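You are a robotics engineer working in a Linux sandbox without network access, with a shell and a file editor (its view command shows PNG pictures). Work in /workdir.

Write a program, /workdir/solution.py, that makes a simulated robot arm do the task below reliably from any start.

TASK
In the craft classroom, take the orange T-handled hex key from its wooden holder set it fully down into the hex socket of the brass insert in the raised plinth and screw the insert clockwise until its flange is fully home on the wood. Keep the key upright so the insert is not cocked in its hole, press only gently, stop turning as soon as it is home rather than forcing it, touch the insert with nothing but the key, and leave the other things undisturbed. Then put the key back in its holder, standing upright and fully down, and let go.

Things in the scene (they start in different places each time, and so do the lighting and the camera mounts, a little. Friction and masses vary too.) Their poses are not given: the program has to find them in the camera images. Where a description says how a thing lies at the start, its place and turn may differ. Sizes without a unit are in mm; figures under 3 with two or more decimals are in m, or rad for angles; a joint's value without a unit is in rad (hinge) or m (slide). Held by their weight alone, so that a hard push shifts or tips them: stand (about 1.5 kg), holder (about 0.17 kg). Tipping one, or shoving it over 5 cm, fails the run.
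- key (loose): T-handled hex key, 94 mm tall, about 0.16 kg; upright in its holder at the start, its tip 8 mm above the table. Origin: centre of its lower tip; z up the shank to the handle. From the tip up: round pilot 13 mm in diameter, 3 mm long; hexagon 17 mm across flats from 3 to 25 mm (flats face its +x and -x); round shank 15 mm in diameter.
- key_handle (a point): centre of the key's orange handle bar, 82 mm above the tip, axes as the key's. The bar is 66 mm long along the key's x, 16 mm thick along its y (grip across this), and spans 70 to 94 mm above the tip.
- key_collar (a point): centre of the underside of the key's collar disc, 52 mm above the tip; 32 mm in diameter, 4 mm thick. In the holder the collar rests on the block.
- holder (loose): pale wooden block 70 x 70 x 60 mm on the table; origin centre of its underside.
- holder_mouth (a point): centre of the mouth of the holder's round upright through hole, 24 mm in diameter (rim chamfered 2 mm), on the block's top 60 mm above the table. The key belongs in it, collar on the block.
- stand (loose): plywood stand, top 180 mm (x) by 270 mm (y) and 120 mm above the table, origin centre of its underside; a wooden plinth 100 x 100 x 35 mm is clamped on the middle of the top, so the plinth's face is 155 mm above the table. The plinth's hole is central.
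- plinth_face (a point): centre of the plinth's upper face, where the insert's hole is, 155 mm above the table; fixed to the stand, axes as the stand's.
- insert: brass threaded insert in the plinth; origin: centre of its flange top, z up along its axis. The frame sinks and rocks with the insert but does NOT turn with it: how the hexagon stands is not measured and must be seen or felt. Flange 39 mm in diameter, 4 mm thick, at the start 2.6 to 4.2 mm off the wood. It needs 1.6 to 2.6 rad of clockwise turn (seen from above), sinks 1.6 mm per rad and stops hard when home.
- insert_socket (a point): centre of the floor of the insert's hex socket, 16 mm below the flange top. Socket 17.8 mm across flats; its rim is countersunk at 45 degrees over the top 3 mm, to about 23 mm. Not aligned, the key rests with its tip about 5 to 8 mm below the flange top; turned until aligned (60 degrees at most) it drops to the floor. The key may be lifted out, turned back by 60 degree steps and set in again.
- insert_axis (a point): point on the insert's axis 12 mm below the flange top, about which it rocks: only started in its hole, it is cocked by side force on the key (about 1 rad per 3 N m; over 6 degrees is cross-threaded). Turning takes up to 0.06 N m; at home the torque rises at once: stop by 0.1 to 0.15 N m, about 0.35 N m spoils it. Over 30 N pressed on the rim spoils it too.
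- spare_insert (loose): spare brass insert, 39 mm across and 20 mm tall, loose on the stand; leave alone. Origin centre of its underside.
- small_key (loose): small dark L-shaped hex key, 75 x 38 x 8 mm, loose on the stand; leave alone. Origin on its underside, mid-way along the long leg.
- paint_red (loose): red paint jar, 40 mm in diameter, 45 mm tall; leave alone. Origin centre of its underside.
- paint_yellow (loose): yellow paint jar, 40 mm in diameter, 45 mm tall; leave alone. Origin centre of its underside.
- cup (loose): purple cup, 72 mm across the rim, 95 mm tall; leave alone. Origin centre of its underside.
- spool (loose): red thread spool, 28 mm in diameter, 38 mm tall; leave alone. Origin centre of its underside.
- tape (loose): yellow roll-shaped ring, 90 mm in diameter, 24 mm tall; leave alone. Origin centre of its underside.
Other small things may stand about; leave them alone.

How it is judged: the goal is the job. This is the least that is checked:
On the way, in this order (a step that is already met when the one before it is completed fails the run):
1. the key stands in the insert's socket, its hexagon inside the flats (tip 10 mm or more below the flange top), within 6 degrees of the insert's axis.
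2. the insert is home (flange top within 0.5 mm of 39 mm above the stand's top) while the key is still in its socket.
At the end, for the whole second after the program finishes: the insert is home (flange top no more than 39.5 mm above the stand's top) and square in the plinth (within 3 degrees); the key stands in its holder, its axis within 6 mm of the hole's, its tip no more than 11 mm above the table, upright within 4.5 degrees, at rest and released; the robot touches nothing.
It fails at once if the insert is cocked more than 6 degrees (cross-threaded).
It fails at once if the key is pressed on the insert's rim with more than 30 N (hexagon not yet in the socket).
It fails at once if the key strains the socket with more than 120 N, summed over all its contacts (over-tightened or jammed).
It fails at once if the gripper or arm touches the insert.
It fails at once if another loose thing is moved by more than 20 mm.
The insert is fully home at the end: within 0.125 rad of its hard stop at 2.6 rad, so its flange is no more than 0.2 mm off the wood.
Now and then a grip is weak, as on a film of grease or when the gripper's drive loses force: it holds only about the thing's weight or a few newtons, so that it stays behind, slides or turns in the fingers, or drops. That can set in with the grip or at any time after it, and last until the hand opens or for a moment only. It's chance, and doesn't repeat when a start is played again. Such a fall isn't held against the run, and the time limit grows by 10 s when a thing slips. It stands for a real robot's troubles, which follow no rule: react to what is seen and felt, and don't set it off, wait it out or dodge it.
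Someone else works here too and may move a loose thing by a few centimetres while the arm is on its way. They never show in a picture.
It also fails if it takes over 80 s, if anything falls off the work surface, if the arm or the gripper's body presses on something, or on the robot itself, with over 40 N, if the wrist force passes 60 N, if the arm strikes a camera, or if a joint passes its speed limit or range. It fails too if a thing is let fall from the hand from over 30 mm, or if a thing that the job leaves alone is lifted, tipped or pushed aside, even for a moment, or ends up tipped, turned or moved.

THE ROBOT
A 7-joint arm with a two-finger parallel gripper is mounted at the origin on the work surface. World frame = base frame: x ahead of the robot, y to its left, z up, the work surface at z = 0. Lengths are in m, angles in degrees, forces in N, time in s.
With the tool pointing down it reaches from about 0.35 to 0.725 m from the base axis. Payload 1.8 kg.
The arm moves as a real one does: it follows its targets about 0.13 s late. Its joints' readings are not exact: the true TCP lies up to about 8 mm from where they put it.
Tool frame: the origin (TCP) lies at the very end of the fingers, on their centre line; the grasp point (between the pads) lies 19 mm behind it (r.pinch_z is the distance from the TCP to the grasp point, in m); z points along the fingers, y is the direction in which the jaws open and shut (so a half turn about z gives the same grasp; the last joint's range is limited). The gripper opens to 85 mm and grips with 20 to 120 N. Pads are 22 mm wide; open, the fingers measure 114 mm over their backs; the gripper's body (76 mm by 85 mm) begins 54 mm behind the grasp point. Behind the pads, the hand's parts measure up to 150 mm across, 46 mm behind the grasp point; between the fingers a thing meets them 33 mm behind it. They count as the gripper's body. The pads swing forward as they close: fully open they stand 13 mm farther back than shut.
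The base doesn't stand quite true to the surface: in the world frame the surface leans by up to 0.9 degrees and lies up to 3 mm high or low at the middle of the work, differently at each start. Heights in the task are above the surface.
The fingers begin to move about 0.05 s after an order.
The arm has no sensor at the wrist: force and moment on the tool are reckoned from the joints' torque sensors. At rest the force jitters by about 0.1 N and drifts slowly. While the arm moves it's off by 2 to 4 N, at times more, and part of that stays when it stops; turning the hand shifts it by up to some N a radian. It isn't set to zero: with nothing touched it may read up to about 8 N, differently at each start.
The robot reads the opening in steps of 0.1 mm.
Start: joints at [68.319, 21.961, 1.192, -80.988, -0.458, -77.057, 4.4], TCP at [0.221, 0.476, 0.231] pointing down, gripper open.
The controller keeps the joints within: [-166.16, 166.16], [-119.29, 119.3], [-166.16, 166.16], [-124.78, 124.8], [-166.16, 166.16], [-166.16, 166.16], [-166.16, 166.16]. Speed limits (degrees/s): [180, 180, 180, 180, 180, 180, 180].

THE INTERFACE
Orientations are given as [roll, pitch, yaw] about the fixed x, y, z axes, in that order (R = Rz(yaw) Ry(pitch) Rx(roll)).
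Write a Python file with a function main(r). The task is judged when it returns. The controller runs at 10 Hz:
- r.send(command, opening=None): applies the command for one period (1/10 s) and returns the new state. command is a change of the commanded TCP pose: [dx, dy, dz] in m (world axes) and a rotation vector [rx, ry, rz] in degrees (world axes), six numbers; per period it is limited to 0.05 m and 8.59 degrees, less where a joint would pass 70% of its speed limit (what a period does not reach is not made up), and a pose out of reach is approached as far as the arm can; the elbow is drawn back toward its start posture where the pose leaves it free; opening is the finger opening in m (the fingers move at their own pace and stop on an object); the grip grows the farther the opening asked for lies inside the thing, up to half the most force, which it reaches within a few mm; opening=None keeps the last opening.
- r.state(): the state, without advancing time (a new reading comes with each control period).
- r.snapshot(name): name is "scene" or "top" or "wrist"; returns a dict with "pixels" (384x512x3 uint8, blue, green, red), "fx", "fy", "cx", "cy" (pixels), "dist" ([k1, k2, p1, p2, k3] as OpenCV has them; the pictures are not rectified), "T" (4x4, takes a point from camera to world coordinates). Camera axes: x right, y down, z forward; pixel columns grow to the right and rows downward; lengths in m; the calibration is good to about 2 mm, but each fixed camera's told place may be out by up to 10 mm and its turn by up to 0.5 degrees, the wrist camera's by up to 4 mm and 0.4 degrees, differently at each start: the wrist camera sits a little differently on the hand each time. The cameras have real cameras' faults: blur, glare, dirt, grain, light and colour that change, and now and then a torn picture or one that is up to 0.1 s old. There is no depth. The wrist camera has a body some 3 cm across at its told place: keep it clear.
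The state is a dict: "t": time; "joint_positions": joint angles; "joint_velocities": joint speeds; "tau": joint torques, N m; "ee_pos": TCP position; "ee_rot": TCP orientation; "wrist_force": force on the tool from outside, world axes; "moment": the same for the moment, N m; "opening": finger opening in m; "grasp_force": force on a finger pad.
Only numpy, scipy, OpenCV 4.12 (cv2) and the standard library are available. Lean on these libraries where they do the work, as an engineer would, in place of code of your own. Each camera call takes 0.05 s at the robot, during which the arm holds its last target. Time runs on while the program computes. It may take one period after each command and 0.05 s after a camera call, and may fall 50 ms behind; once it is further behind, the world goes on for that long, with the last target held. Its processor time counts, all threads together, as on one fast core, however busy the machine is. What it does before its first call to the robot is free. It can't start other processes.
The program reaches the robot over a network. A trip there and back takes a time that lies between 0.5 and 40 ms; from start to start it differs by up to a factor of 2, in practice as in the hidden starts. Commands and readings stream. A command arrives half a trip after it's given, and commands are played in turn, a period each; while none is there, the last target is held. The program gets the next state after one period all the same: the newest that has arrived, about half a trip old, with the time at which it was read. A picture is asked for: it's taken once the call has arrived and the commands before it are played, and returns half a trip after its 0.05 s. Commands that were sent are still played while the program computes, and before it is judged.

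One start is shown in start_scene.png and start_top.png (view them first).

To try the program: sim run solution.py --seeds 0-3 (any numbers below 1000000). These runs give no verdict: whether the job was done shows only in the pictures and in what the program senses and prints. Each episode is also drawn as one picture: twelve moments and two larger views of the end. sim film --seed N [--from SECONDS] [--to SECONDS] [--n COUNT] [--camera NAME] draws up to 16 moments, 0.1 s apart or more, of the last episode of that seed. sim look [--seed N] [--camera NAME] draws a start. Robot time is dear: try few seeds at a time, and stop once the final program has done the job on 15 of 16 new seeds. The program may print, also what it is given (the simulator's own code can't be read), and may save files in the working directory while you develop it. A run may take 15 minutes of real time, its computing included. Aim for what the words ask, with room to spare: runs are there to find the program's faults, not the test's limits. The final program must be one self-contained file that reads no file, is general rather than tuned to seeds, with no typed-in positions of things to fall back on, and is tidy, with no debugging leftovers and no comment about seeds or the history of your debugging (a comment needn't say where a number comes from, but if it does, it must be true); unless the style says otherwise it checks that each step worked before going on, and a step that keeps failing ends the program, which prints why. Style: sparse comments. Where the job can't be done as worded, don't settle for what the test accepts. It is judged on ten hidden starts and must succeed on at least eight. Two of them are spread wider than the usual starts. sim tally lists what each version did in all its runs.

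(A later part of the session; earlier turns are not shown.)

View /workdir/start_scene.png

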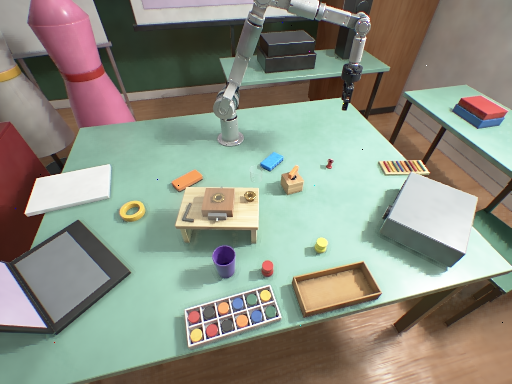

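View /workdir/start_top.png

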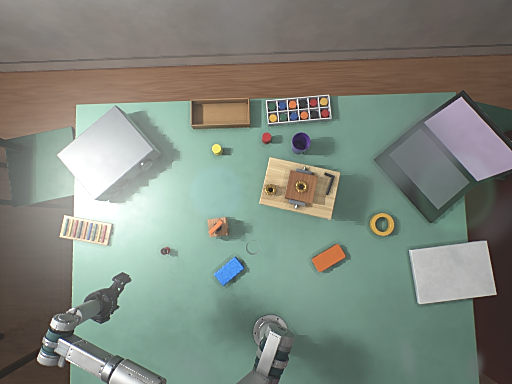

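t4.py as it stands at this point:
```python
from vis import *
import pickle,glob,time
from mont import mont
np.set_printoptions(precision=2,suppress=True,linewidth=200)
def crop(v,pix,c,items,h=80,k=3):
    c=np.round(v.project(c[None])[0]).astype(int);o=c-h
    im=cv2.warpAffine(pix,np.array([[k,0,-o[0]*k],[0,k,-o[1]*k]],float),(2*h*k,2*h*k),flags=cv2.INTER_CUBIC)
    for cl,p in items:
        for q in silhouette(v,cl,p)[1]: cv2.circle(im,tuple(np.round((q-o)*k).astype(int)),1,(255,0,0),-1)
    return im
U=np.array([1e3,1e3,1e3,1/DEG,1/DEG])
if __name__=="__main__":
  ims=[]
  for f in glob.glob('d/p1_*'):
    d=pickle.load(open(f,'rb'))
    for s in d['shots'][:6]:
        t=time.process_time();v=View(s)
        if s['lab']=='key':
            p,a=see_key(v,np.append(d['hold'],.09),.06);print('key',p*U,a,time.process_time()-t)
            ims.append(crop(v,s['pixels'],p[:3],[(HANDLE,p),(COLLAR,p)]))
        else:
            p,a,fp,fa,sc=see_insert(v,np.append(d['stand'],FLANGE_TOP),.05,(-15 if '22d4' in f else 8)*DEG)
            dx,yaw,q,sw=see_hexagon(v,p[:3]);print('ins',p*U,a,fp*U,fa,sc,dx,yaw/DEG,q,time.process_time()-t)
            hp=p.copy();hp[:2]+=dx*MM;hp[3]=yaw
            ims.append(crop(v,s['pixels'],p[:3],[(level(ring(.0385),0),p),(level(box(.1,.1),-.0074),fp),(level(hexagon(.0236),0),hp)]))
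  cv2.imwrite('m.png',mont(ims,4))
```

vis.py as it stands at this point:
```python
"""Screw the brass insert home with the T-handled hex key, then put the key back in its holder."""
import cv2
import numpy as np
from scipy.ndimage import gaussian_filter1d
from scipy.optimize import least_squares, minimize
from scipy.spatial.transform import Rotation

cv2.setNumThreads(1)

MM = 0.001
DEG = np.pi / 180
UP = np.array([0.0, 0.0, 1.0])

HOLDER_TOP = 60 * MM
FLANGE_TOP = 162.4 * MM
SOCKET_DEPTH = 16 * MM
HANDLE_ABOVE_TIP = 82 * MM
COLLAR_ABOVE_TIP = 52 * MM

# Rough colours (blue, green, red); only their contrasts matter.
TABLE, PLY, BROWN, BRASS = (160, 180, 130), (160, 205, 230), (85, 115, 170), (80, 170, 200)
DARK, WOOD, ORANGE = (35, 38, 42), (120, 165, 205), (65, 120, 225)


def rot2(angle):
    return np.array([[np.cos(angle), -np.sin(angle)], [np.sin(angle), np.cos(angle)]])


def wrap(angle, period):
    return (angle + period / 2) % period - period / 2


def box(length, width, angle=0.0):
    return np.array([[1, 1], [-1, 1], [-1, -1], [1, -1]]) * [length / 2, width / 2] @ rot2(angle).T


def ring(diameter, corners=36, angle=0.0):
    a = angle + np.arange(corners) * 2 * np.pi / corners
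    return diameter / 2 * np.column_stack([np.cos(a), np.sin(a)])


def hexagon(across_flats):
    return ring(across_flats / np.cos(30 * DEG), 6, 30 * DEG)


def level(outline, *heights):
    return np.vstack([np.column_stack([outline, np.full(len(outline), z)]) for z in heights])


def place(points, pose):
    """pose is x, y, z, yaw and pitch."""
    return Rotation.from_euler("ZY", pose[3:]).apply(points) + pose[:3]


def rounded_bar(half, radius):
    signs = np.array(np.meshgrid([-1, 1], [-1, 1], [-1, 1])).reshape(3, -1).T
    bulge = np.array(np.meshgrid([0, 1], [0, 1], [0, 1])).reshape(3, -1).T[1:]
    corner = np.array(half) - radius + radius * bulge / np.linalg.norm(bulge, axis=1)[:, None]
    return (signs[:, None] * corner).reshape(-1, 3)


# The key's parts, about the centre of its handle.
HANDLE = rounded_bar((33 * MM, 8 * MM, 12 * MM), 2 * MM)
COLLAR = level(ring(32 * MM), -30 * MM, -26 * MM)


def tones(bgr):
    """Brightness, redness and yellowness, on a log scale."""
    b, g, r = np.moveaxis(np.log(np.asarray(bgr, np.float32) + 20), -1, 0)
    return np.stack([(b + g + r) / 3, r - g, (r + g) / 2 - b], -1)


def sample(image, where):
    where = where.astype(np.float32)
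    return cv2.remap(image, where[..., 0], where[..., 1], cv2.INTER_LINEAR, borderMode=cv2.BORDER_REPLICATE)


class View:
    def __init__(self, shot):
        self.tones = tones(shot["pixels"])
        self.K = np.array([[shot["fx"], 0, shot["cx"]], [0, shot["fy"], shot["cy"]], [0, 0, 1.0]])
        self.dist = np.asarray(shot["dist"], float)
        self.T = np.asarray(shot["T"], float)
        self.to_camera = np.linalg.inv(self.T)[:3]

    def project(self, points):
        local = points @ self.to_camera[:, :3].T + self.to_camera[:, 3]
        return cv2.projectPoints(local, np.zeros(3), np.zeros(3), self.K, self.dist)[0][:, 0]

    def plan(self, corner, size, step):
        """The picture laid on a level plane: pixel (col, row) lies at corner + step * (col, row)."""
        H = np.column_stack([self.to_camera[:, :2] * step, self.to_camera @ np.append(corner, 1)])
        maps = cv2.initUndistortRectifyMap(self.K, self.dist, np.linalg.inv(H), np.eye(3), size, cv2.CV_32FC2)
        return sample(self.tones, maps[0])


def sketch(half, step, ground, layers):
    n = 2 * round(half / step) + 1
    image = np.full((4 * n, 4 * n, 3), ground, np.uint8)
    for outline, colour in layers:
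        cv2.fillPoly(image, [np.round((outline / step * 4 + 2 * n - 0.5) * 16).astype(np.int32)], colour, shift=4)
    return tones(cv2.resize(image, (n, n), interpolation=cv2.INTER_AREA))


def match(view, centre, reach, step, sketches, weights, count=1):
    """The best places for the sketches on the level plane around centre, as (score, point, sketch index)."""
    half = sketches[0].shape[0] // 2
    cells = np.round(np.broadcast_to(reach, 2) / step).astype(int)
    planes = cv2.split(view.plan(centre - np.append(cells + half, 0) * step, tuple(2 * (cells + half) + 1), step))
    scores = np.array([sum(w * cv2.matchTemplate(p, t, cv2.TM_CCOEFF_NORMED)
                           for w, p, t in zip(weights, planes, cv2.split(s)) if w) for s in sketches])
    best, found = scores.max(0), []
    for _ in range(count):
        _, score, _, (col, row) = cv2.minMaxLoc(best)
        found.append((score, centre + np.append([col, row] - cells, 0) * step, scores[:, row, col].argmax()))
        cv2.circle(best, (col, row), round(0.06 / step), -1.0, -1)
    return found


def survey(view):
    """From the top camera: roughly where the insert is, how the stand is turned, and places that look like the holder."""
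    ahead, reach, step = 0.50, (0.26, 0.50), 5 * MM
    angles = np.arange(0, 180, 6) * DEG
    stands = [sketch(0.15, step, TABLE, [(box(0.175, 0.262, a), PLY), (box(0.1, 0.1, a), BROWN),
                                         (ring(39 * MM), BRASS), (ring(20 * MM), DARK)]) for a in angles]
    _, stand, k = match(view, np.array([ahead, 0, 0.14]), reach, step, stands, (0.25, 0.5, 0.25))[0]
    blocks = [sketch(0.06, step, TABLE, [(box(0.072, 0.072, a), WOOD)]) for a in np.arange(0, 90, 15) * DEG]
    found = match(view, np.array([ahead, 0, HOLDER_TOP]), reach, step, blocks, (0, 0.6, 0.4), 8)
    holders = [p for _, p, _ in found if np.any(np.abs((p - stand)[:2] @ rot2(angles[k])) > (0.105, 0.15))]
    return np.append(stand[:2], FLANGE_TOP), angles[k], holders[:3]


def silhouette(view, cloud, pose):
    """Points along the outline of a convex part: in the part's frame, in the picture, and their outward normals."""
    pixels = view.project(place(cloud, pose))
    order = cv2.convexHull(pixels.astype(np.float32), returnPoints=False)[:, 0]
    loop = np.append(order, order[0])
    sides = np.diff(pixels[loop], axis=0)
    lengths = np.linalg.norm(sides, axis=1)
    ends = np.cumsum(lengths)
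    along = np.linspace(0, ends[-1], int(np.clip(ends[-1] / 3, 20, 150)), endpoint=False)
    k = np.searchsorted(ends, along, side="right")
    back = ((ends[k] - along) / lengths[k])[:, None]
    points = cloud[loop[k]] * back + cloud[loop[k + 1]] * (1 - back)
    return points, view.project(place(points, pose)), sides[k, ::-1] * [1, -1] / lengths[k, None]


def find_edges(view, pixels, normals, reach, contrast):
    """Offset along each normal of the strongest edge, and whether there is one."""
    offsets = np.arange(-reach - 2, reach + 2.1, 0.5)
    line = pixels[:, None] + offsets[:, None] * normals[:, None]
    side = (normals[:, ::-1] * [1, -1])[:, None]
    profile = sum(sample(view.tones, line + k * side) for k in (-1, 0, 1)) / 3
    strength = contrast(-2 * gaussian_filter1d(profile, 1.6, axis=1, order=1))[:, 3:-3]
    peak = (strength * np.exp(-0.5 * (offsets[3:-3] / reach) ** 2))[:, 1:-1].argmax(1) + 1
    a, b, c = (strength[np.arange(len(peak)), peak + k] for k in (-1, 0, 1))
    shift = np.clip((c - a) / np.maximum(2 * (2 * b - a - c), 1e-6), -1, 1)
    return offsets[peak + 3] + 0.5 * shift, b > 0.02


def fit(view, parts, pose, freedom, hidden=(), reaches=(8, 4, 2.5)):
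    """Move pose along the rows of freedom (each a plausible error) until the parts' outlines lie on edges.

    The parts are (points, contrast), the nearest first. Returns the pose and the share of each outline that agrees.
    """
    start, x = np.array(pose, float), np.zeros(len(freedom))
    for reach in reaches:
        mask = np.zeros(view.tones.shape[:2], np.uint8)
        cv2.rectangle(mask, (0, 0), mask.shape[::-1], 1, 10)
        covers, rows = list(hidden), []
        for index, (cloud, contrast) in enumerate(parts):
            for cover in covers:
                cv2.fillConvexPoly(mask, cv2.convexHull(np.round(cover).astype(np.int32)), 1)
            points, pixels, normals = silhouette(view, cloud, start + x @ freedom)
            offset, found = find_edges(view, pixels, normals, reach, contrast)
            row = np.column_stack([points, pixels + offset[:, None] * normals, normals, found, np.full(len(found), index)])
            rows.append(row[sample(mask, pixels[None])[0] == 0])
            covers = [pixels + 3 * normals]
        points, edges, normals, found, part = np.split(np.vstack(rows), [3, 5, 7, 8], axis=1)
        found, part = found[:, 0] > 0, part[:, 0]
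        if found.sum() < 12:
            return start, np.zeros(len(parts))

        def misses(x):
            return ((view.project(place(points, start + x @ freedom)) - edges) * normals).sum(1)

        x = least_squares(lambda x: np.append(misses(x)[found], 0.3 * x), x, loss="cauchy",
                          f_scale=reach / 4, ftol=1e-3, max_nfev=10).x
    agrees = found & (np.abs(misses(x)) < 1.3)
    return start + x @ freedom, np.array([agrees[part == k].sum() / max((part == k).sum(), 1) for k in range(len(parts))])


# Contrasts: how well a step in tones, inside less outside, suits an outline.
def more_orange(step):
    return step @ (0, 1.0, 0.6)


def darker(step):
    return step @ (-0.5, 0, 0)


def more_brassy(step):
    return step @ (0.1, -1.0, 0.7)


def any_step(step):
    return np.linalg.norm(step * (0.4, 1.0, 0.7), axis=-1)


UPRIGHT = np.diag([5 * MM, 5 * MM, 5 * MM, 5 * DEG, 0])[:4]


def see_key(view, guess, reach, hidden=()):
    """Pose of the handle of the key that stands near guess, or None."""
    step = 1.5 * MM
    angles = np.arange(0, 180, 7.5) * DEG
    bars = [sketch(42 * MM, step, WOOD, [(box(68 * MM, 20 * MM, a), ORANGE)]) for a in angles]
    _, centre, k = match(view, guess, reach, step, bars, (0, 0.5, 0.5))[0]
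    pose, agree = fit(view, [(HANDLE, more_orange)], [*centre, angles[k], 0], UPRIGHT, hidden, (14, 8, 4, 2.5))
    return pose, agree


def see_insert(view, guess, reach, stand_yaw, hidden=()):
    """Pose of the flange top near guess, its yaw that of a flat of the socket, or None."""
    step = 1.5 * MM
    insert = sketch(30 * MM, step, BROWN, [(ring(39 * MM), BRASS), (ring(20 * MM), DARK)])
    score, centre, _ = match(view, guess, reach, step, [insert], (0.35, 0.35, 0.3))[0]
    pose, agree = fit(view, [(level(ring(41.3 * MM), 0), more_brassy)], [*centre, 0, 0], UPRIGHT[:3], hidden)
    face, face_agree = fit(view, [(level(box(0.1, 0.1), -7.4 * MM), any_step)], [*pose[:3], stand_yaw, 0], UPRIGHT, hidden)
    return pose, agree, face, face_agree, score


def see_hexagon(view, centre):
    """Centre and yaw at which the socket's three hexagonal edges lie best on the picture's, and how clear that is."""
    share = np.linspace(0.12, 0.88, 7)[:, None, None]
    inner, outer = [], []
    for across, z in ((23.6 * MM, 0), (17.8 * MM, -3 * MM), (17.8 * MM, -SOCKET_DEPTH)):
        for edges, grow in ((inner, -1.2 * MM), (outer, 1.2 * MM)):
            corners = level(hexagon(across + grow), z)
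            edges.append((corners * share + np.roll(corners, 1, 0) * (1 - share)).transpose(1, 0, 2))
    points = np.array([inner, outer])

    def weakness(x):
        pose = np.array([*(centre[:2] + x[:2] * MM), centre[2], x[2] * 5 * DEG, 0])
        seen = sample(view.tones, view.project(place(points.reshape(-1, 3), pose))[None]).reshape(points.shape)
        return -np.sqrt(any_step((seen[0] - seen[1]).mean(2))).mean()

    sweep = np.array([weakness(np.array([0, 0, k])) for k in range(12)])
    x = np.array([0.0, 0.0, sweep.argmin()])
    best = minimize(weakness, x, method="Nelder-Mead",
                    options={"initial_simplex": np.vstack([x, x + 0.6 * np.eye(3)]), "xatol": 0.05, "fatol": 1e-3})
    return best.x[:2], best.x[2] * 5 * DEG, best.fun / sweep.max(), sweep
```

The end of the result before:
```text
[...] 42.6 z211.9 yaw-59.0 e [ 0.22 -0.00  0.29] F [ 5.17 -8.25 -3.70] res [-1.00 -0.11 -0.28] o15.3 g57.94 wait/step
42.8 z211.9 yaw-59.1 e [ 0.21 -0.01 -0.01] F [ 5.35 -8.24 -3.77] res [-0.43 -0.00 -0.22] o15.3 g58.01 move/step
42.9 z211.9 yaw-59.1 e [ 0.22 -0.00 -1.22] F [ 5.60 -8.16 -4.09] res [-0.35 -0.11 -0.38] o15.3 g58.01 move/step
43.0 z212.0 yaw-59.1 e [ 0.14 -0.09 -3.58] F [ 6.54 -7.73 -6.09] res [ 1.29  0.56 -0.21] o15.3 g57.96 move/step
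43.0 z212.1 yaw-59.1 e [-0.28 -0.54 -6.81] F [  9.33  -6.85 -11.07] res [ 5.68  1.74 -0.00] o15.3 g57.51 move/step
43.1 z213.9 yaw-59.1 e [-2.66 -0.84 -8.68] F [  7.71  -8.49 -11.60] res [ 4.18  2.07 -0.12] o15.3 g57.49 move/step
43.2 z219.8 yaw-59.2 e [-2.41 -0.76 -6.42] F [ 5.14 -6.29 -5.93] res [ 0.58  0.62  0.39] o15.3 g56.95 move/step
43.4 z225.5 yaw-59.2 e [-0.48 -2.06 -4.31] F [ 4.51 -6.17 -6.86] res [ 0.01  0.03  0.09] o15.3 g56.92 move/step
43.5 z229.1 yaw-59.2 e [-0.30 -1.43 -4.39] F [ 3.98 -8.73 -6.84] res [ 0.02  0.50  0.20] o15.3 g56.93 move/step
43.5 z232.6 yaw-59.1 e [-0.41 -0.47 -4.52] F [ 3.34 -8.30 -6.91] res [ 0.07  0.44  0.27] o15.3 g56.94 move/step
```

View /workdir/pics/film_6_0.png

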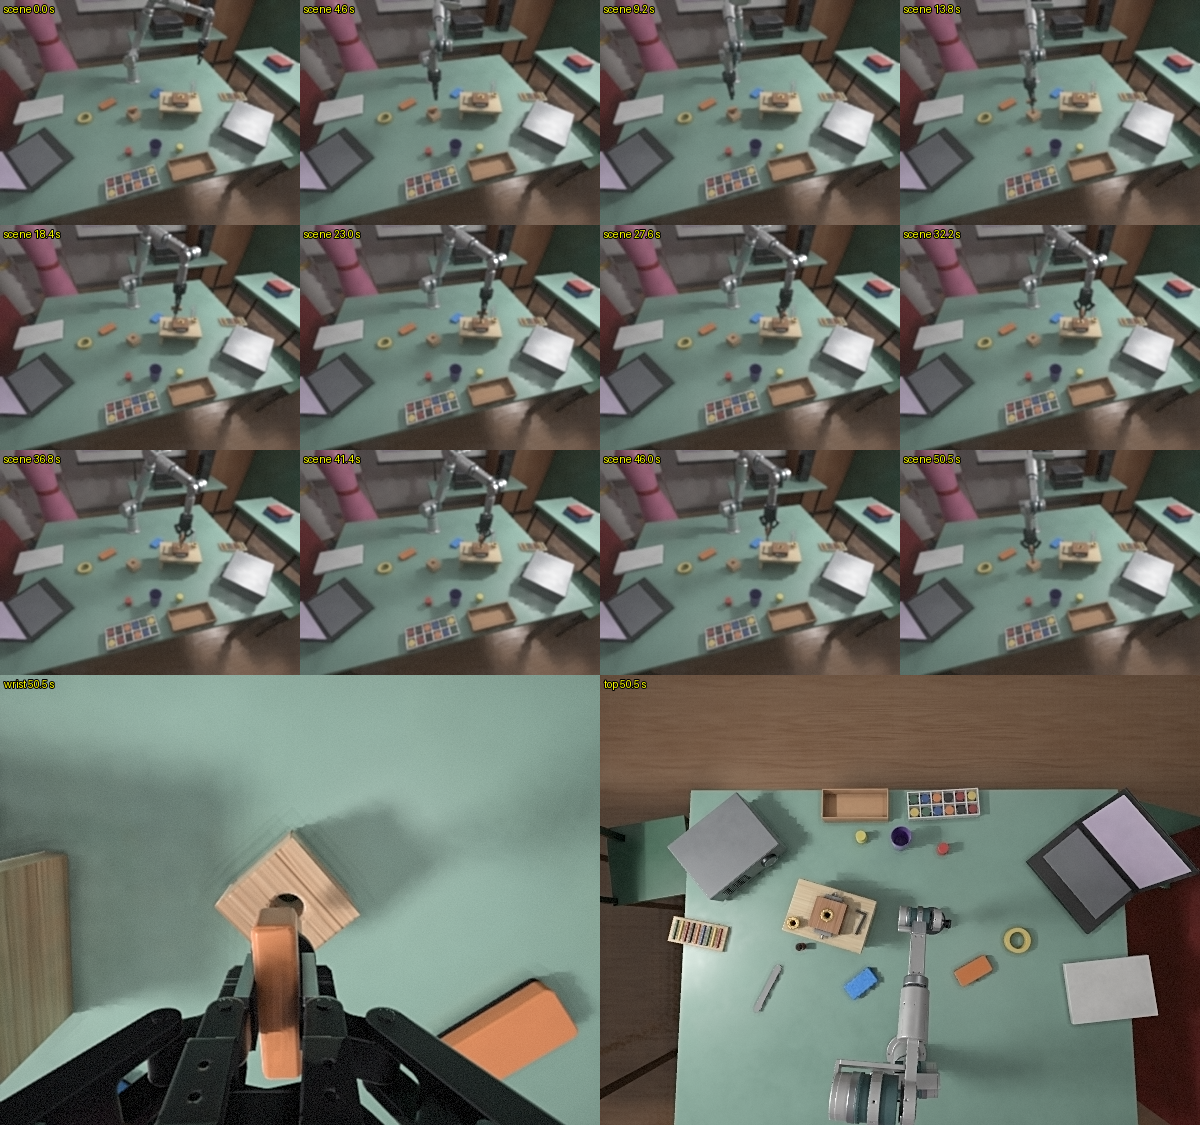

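```bash
cd /workdir; cp d/run_22d4e767.pk d/exp0.pk; cat > t5.py <<'E'
from t4 import *
d=pickle.load(open('d/exp0.pk','rb'));S=d['shots'][1:]
ims=[]
for i in range(6):
    v=View(S[i]);p,a=fit(v,[(HANDLE,more_orange),(COLLAR,darker)],[.4545,-.0645,.091,94.7*DEG,0],UPRIGHT);print(p*U,a)
    if i in(0,3,4,5):ims.append(crop(v,S[i]['pixels'],p[:3],[(HANDLE,p),(COLLAR,p)],90,4)[:,120:-120])
for i in (4,8,14,19):
    ims.append(cv2.resize(S[i]['pixels'][185:365,185:305],None,fx=4,fy=4,interpolation=cv2.INTER_CUBIC))
cv2.imwrite('m.png',mont(ims,4))
E
python3 t5.py
```

View /workdir/m.png

```text
[453.06 -61.28  86.83  94.59   0.  ] [1. 1.]
[454.72 -65.11  89.8   94.85   0.  ] [0.96 1.  ]
[454.74 -65.95  89.33  94.74   0.  ] [0.89 1.  ]
[455.23 -67.54  87.1   94.68   0.  ] [0.88 0.79]
[455.6  -67.14  88.79  94.71   0.  ] [0.9  0.73]
[455.69 -67.27  89.09  95.     0.  ] [0.9 0.5]
```

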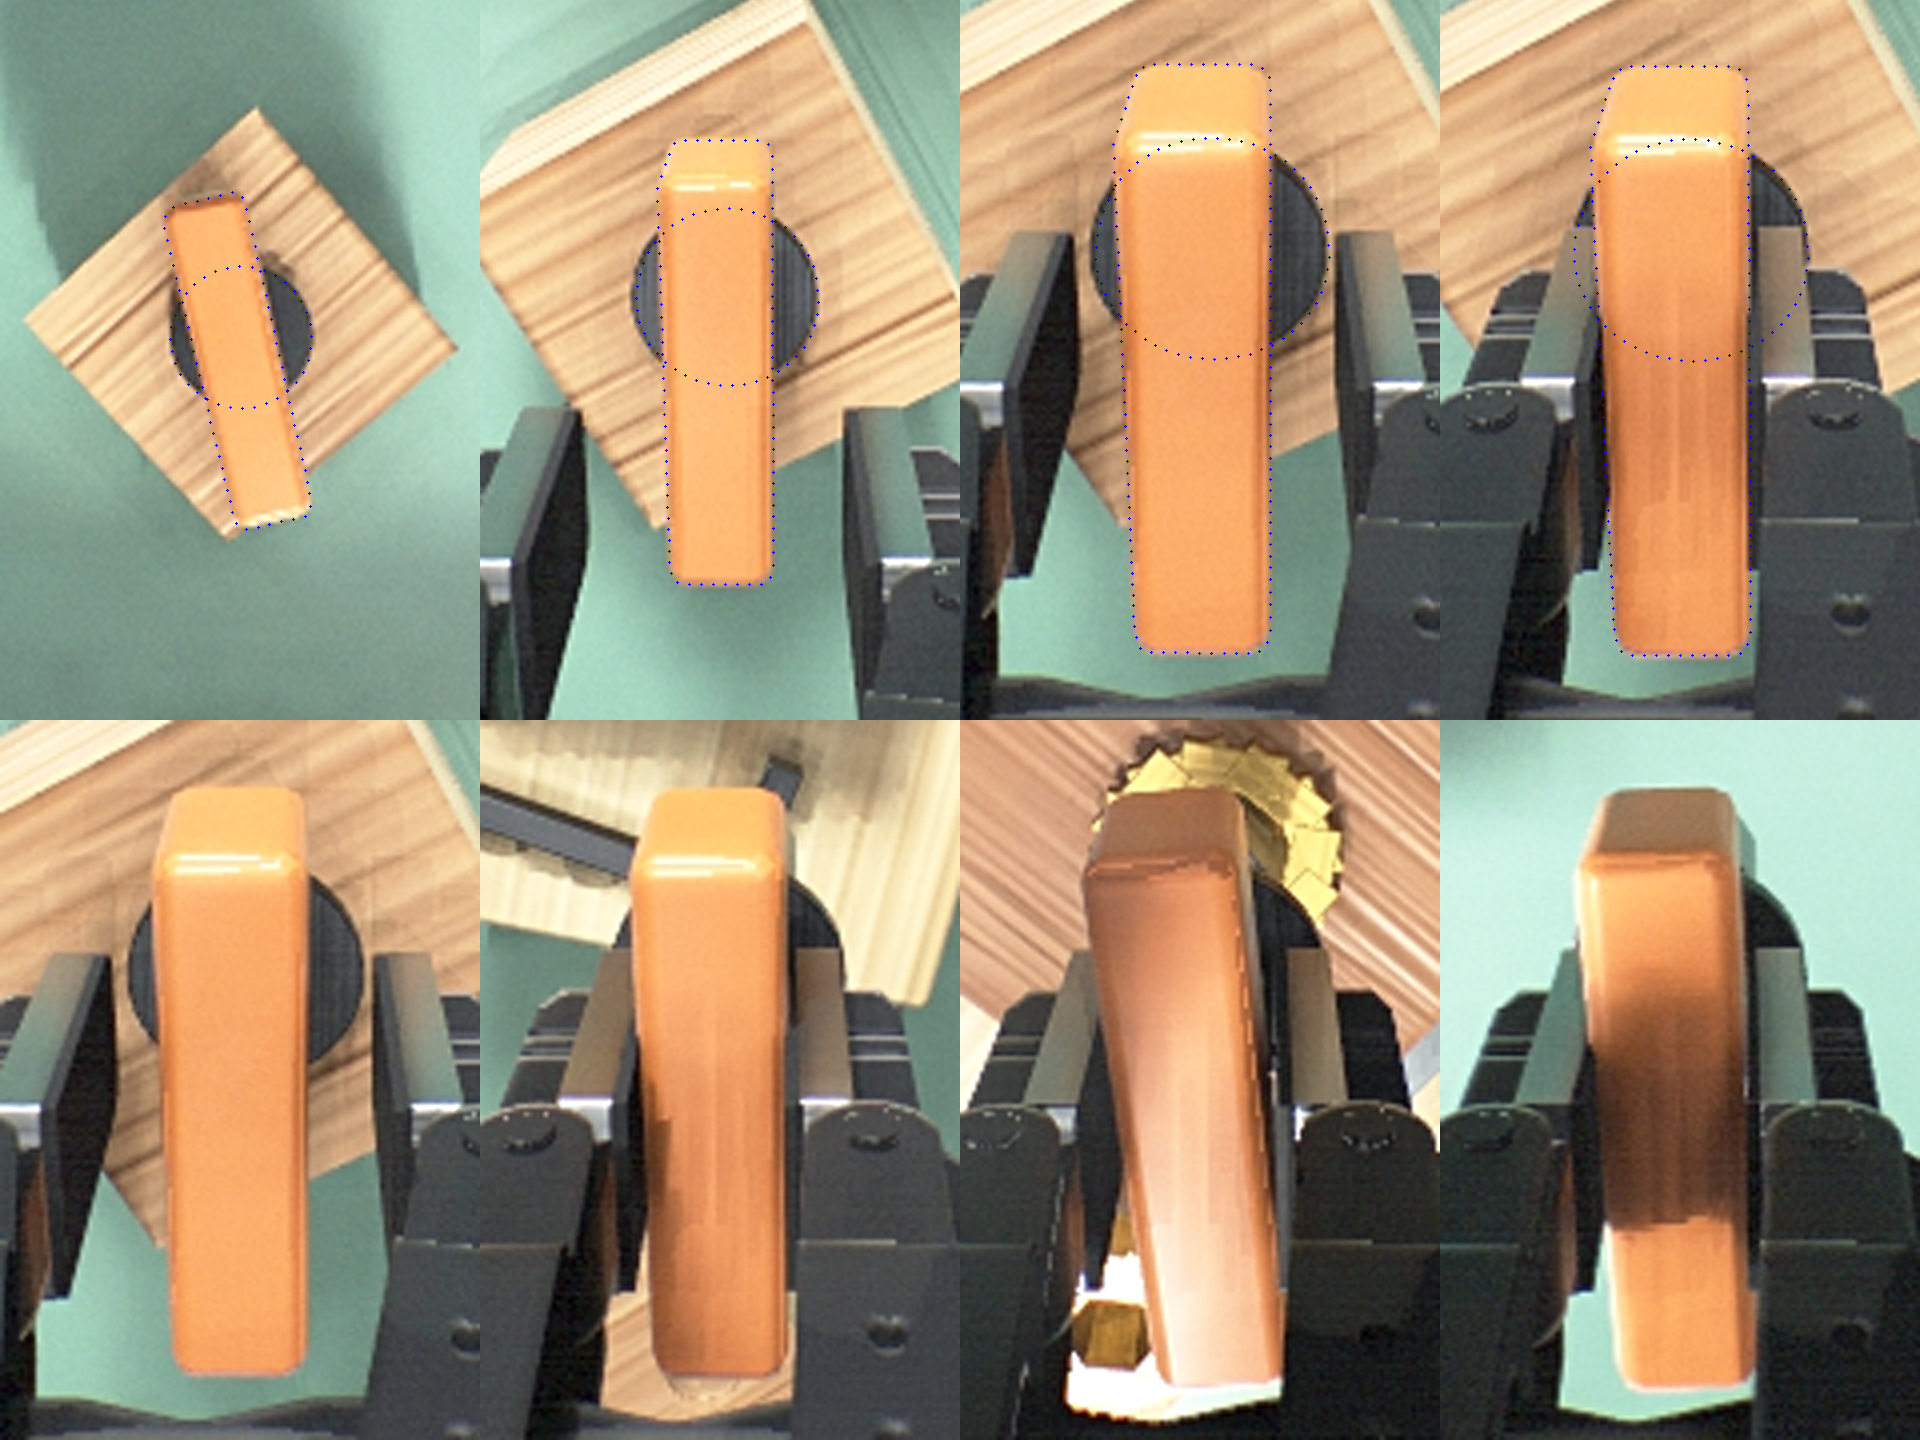

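```bash
cd /workdir; python3 - <<'E'
s=open('vis.py').read()
a=s.index("def find_edges");b=s.index("def fit(")
s=s[:a]+'''def find_edges(view, pixels, normals, reach, contrast):
    """Offset along each normal of the edge with the best contrast, and whether there is one."""
    offsets = np.arange(-reach - 3, reach + 3.1, 0.5)
    line = pixels[:, None] + offsets[:, None] * normals[:, None]
    side = (normals[:, ::-1] * [1, -1])[:, None]
    profile = sum(sample(view.pixels, line + k * side) for k in (-1, 0, 1)) / 3
    strength = contrast(-2 * gaussian_filter1d(tones(profile), 2.0, axis=1, order=1))
    peak = (strength * np.exp(-0.5 * (offsets / reach) ** 2))[:, 6:-6].argmax(1) + 6
    rows = np.arange(len(peak))
    change = profile[rows, peak + 5] - profile[rows, peak - 5]
    slope = np.einsum("nkc,nc->nk", gaussian_filter1d(profile, 1.2, axis=1, order=1), change)
    weight = np.maximum(slope, 1e-3) ** 2 * (np.abs(offsets - offsets[peak, None]) <= 2)
    return weight @ offsets / weight.sum(1), strength[rows, peak] > 0.015


'''+s[b:]
s=s.replace('self.tones = tones(shot["pixels"])','self.pixels = np.asarray(shot["pixels"], np.float32)').replace("sample(self.tones, maps[0])","tones(sample(self.pixels, maps[0]))").replace("view.tones.shape","view.pixels.shape").replace("seen = sample(view.tones,","seen = sample(view.pixels,")
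s=s.replace("return -np.sqrt(any_step((seen[0] - seen[1]).mean(2))).mean()","return -np.linalg.norm((seen[0] - seen[1]).mean(2), axis=-1).mean()")
open('vis.py','w').write(s)
E
sed -i 's/view.tones\[/view.pixels[/' wrapper.py
cat > t5.py <<'E'
from t4 import *
d=pickle.load(open('d/exp0.pk','rb'));S=d['shots'][1:]
for rad in (2,3,4):
  H=rounded_bar((.033,.008,.012),rad*MM);print(rad)
  for i in range(6):
    v=View(S[i]);p,a=fit(v,[(H,more_orange),(COLLAR,darker)],[.4545,-.0645,.091,94.7*DEG,0],UPRIGHT)
    p2,a2=fit(v,[(H,more_orange),(COLLAR,darker)],p,np.diag([.005,.005,.005,.1,.1]))
    p3,a3=fit(v,[(level(box(.07,.07),0,-.06),more_orange)],[.4545,-.0645,.061,33*DEG,0],UPRIGHT)
    print(p*U,a,p2*U,a2,p3*U,a3)
for i in range(8,19):
    v=View(S[i]);p,a=fit(v,[(level(box(.1,.1),-.0074),any_step)],[.476,.251,.166,-16*DEG,0],UPRIGHT)
    p2,a2=fit(v,[(level(box(.1,.1),-.0074,-.0424),any_step)],[.476,.251,.166,-16*DEG,0],UPRIGHT);print(i,p*U,a,p2*U,a2,S[i]['s']['ee_pos']*1e3,S[i]['s']['ee_rot'][2])
    if i in(8,9,18):
        p,a,*_=see_insert(v,p[:3],.02,-16*DEG);print(p*U,see_hexagon(v,p[:3]))
E
python3 t5.py
```

```text
2
[453.12 -60.16  82.16  94.79   0.  ] [1.   0.93] [453.13 -59.78  81.16  94.79   0.76] [1.   0.92] [453.03 -62.52  60.85  33.05   0.  ] [0.96]
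[454.53 -65.31  85.54  94.76   0.  ] [0.94 0.94] [454.55 -65.26  86.05  94.74   0.61] [0.96 0.94] [454.38 -64.95  60.66  33.22   0.  ] [0.97]
[454.58 -66.71  86.55  94.76   0.  ] [0.92 1.  ] [454.86 -75.42  74.79  94.55 -18.51] [0.97 0.69] [453.69 -65.02  60.9   33.06   0.  ] [0.93]
[455.1  -67.54  86.7   94.7    0.  ] [0.94 0.84] [455.1  -67.5   86.69  94.7    0.24] [0.94 0.84] [453.83 -65.19  60.09  33.32   0.  ] [0.8]
[455.54 -67.6   88.03  94.79   0.  ] [1.   0.74] [455.53 -67.58  87.89  94.81   0.36] [1.   0.75] [454.2  -65.29  61.52  33.09   0.  ] [0.79]
[455.73 -67.48  88.65  94.78   0.  ] [1.  0.5] [455.73 -67.47  88.61  94.77   0.1 ] [1.  0.5] [454.2  -65.33  61.4   32.98   0.  ] [0.77]
3
[453.06 -60.39  84.05  94.74   0.  ] [0.98 0.93] [453.04 -60.15  83.72  94.71   1.49] [0.98 1.  ] [453.03 -62.52  60.85  33.05   0.  ] [0.96]
[454.51 -65.07  88.5   94.91   0.  ] [0.97 1.  ] [454.55 -65.03  88.65  94.84   1.04] [0.97 1.  ] [454.38 -64.95  60.66  33.22   0.  ] [0.97]
[454.56 -66.18  88.82  94.78   0.  ] [0.94 1.  ] [454.85 -74.63  77.28  94.57 -16.76] [0.98 0.69] [453.69 -65.02  60.9   33.06   0.  ] [0.93]
[455.07 -66.37  89.32  94.69   0.  ] [0.97 1.  ] [455.07 -66.33  89.12  94.71   0.89] [0.97 1.  ] [453.83 -65.19  60.09  33.32   0.  ] [0.8]
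[455.49 -66.65  89.84  94.78   0.  ] [1.   0.96] [455.48 -66.68  89.44  94.85   1.17] [0.99 0.83] [454.2  -65.29  61.52  33.09   0.  ] [0.79]
[455.69 -66.57  90.42  94.81   0.  ] [1.  0.5] [455.69 -66.59  90.07  94.93   1.  ] [1.  0.5] [454.2  -65.33  61.4   32.98   0.  ] [0.77]
4
[453.01 -60.56  85.91  94.81   0.  ] [1.   0.93] [452.97 -60.13  85.61  94.72   2.66] [0.98 1.  ] [453.03 -62.52  60.85  33.05   0.  ] [0.96]
[454.55 -64.95  91.22  95.11   0.  ] [0.97 1.  ] [454.57 -64.93  90.93  95.13   1.14] [0.99 1.  ] [454.38 -64.95  60.66  33.22   0.  ] [0.97]
[454.52 -65.68  91.12  94.97   0.  ] [0.92 1.  ] [454.93 -73.4   82.44  94.52 -12.89] [0.9  0.92] [453.69 -65.02  60.9   33.06   0.  ] [0.93]
[455.06 -66.2   90.58  94.73   0.  ] [0.91 1.  ] [455.03 -65.66  90.91  94.73   1.27] [0.95 1.  ] [453.83 -65.19  60.09  33.32   0.  ] [0.8]
[455.44 -65.51  91.77  94.73   0.  ] [0.98 1.  ] [455.42 -65.71  90.92  94.88   2.03] [1.   0.88] [454.2  -65.29  61.52  33.09   0.  ] [0.79]
[455.54 -65.5   92.25  94.53   0.  ] [0.98 0.52] [455.6  -65.62  91.65  94.84   1.48] [0.99 0.52] [454.2  -65.33  61.4   32.98   0.  ] [0.77]
8 [477.65 250.97 165.47 -16.2    0.  ] [0.99] [477.65 250.97 165.47 -16.2    0.  ] [0.99] [486.39 174.88 255.09] 86.89798489423154
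[477.95 251.13 162.94   0.     0.  ] (array([-0.36, -0.17]), np.float64(0.18381215743215193), np.float64(1.493259990008073), array([-86.86, -92.41, -98.41, -95.2 , -87.19, -80.84, -74.48, -72.66, -70.57, -71.9 , -74.46, -80.5 ], dtype=float32))
9 [477.3  250.43 165.07 -16.16   0.  ] [0.96] [477.3  250.43 165.07 -16.16   0.  ] [0.96] [461.91 215.58 242.46] 67.44834481281018
[477.44 250.14 161.56   0.     0.  ] (array([-0.18, -0.27]), np.float64(0.1669207402639558), np.float64(1.5454224957763023), array([-78.04, -87.19, -91.77, -87.74, -79.26, -71.37, -67.06, -63.12, -63.64, -63.16, -67.97, -71.96], dtype=float32))
10 [477.51 250.14 164.78 -16.08   0.  ] [0.87] [476.42 246.28 164.89 -16.19   0.  ] [0.75] [477.53 251.95 236.19] 69.36671574977167
11 [477.7  250.05 164.87 -16.16   0.  ] [0.83] [477.8  250.29 165.03 -16.18   0.  ] [0.83] [477.33 252.26 213.85] 69.45818292573479
12 [477.73 250.05 165.11 -16.06   0.  ] [0.88] [476.47 245.63 164.99 -16.12   0.  ] [0.79] [476.95 252.   211.25] 69.41531384695925
13 [475.76 251.05 165.1  -16.37   0.  ] [0.84] [471.31 252.36 164.8  -16.34   0.  ] [0.8] [477.02 252.39 209.46] -8.41167948132518
14 [475.55 253.03 165.52 -16.23   0.  ] [0.79] [475.58 253.22 165.37 -16.31   0.  ] [0.78] [477.25 252.38 211.91] -65.07215971662697
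15 [475.48 252.88 165.54 -16.22   0.  ] [0.79] [475.54 254.02 164.2  -16.68   0.  ] [0.8] [477.45 252.03 211.87] -59.0898998491343
16 [475.5  252.88 165.61 -16.24   0.  ] [0.79] [475.54 253.91 164.3  -16.67   0.  ] [0.8] [477.44 252.21 211.91] -59.045583349931896
17 [472.22 252.5  165.24 -16.54   0.  ] [0.81] [471.93 253.66 163.44 -16.81   0.  ] [0.81] [477.2  252.25 251.32] -59.08240399432874
18 [472.43 252.26 165.07 -16.48   0.  ] [0.92] [472.43 252.26 165.07 -16.48   0.  ] [0.92] [449.81 296.81 251.96] -58.90903466349164
[472.46 252.8  158.64   0.     0.  ] (array([0.01, 0.04]), np.float64(0.2501122199407982), np.float64(1.5249583697096056), array([-71.65, -78.39, -85.61, -88.97, -82.74, -76.38, -71.48, -63.43, -61.32, -58.46, -61.73, -66.87], dtype=float32))
```

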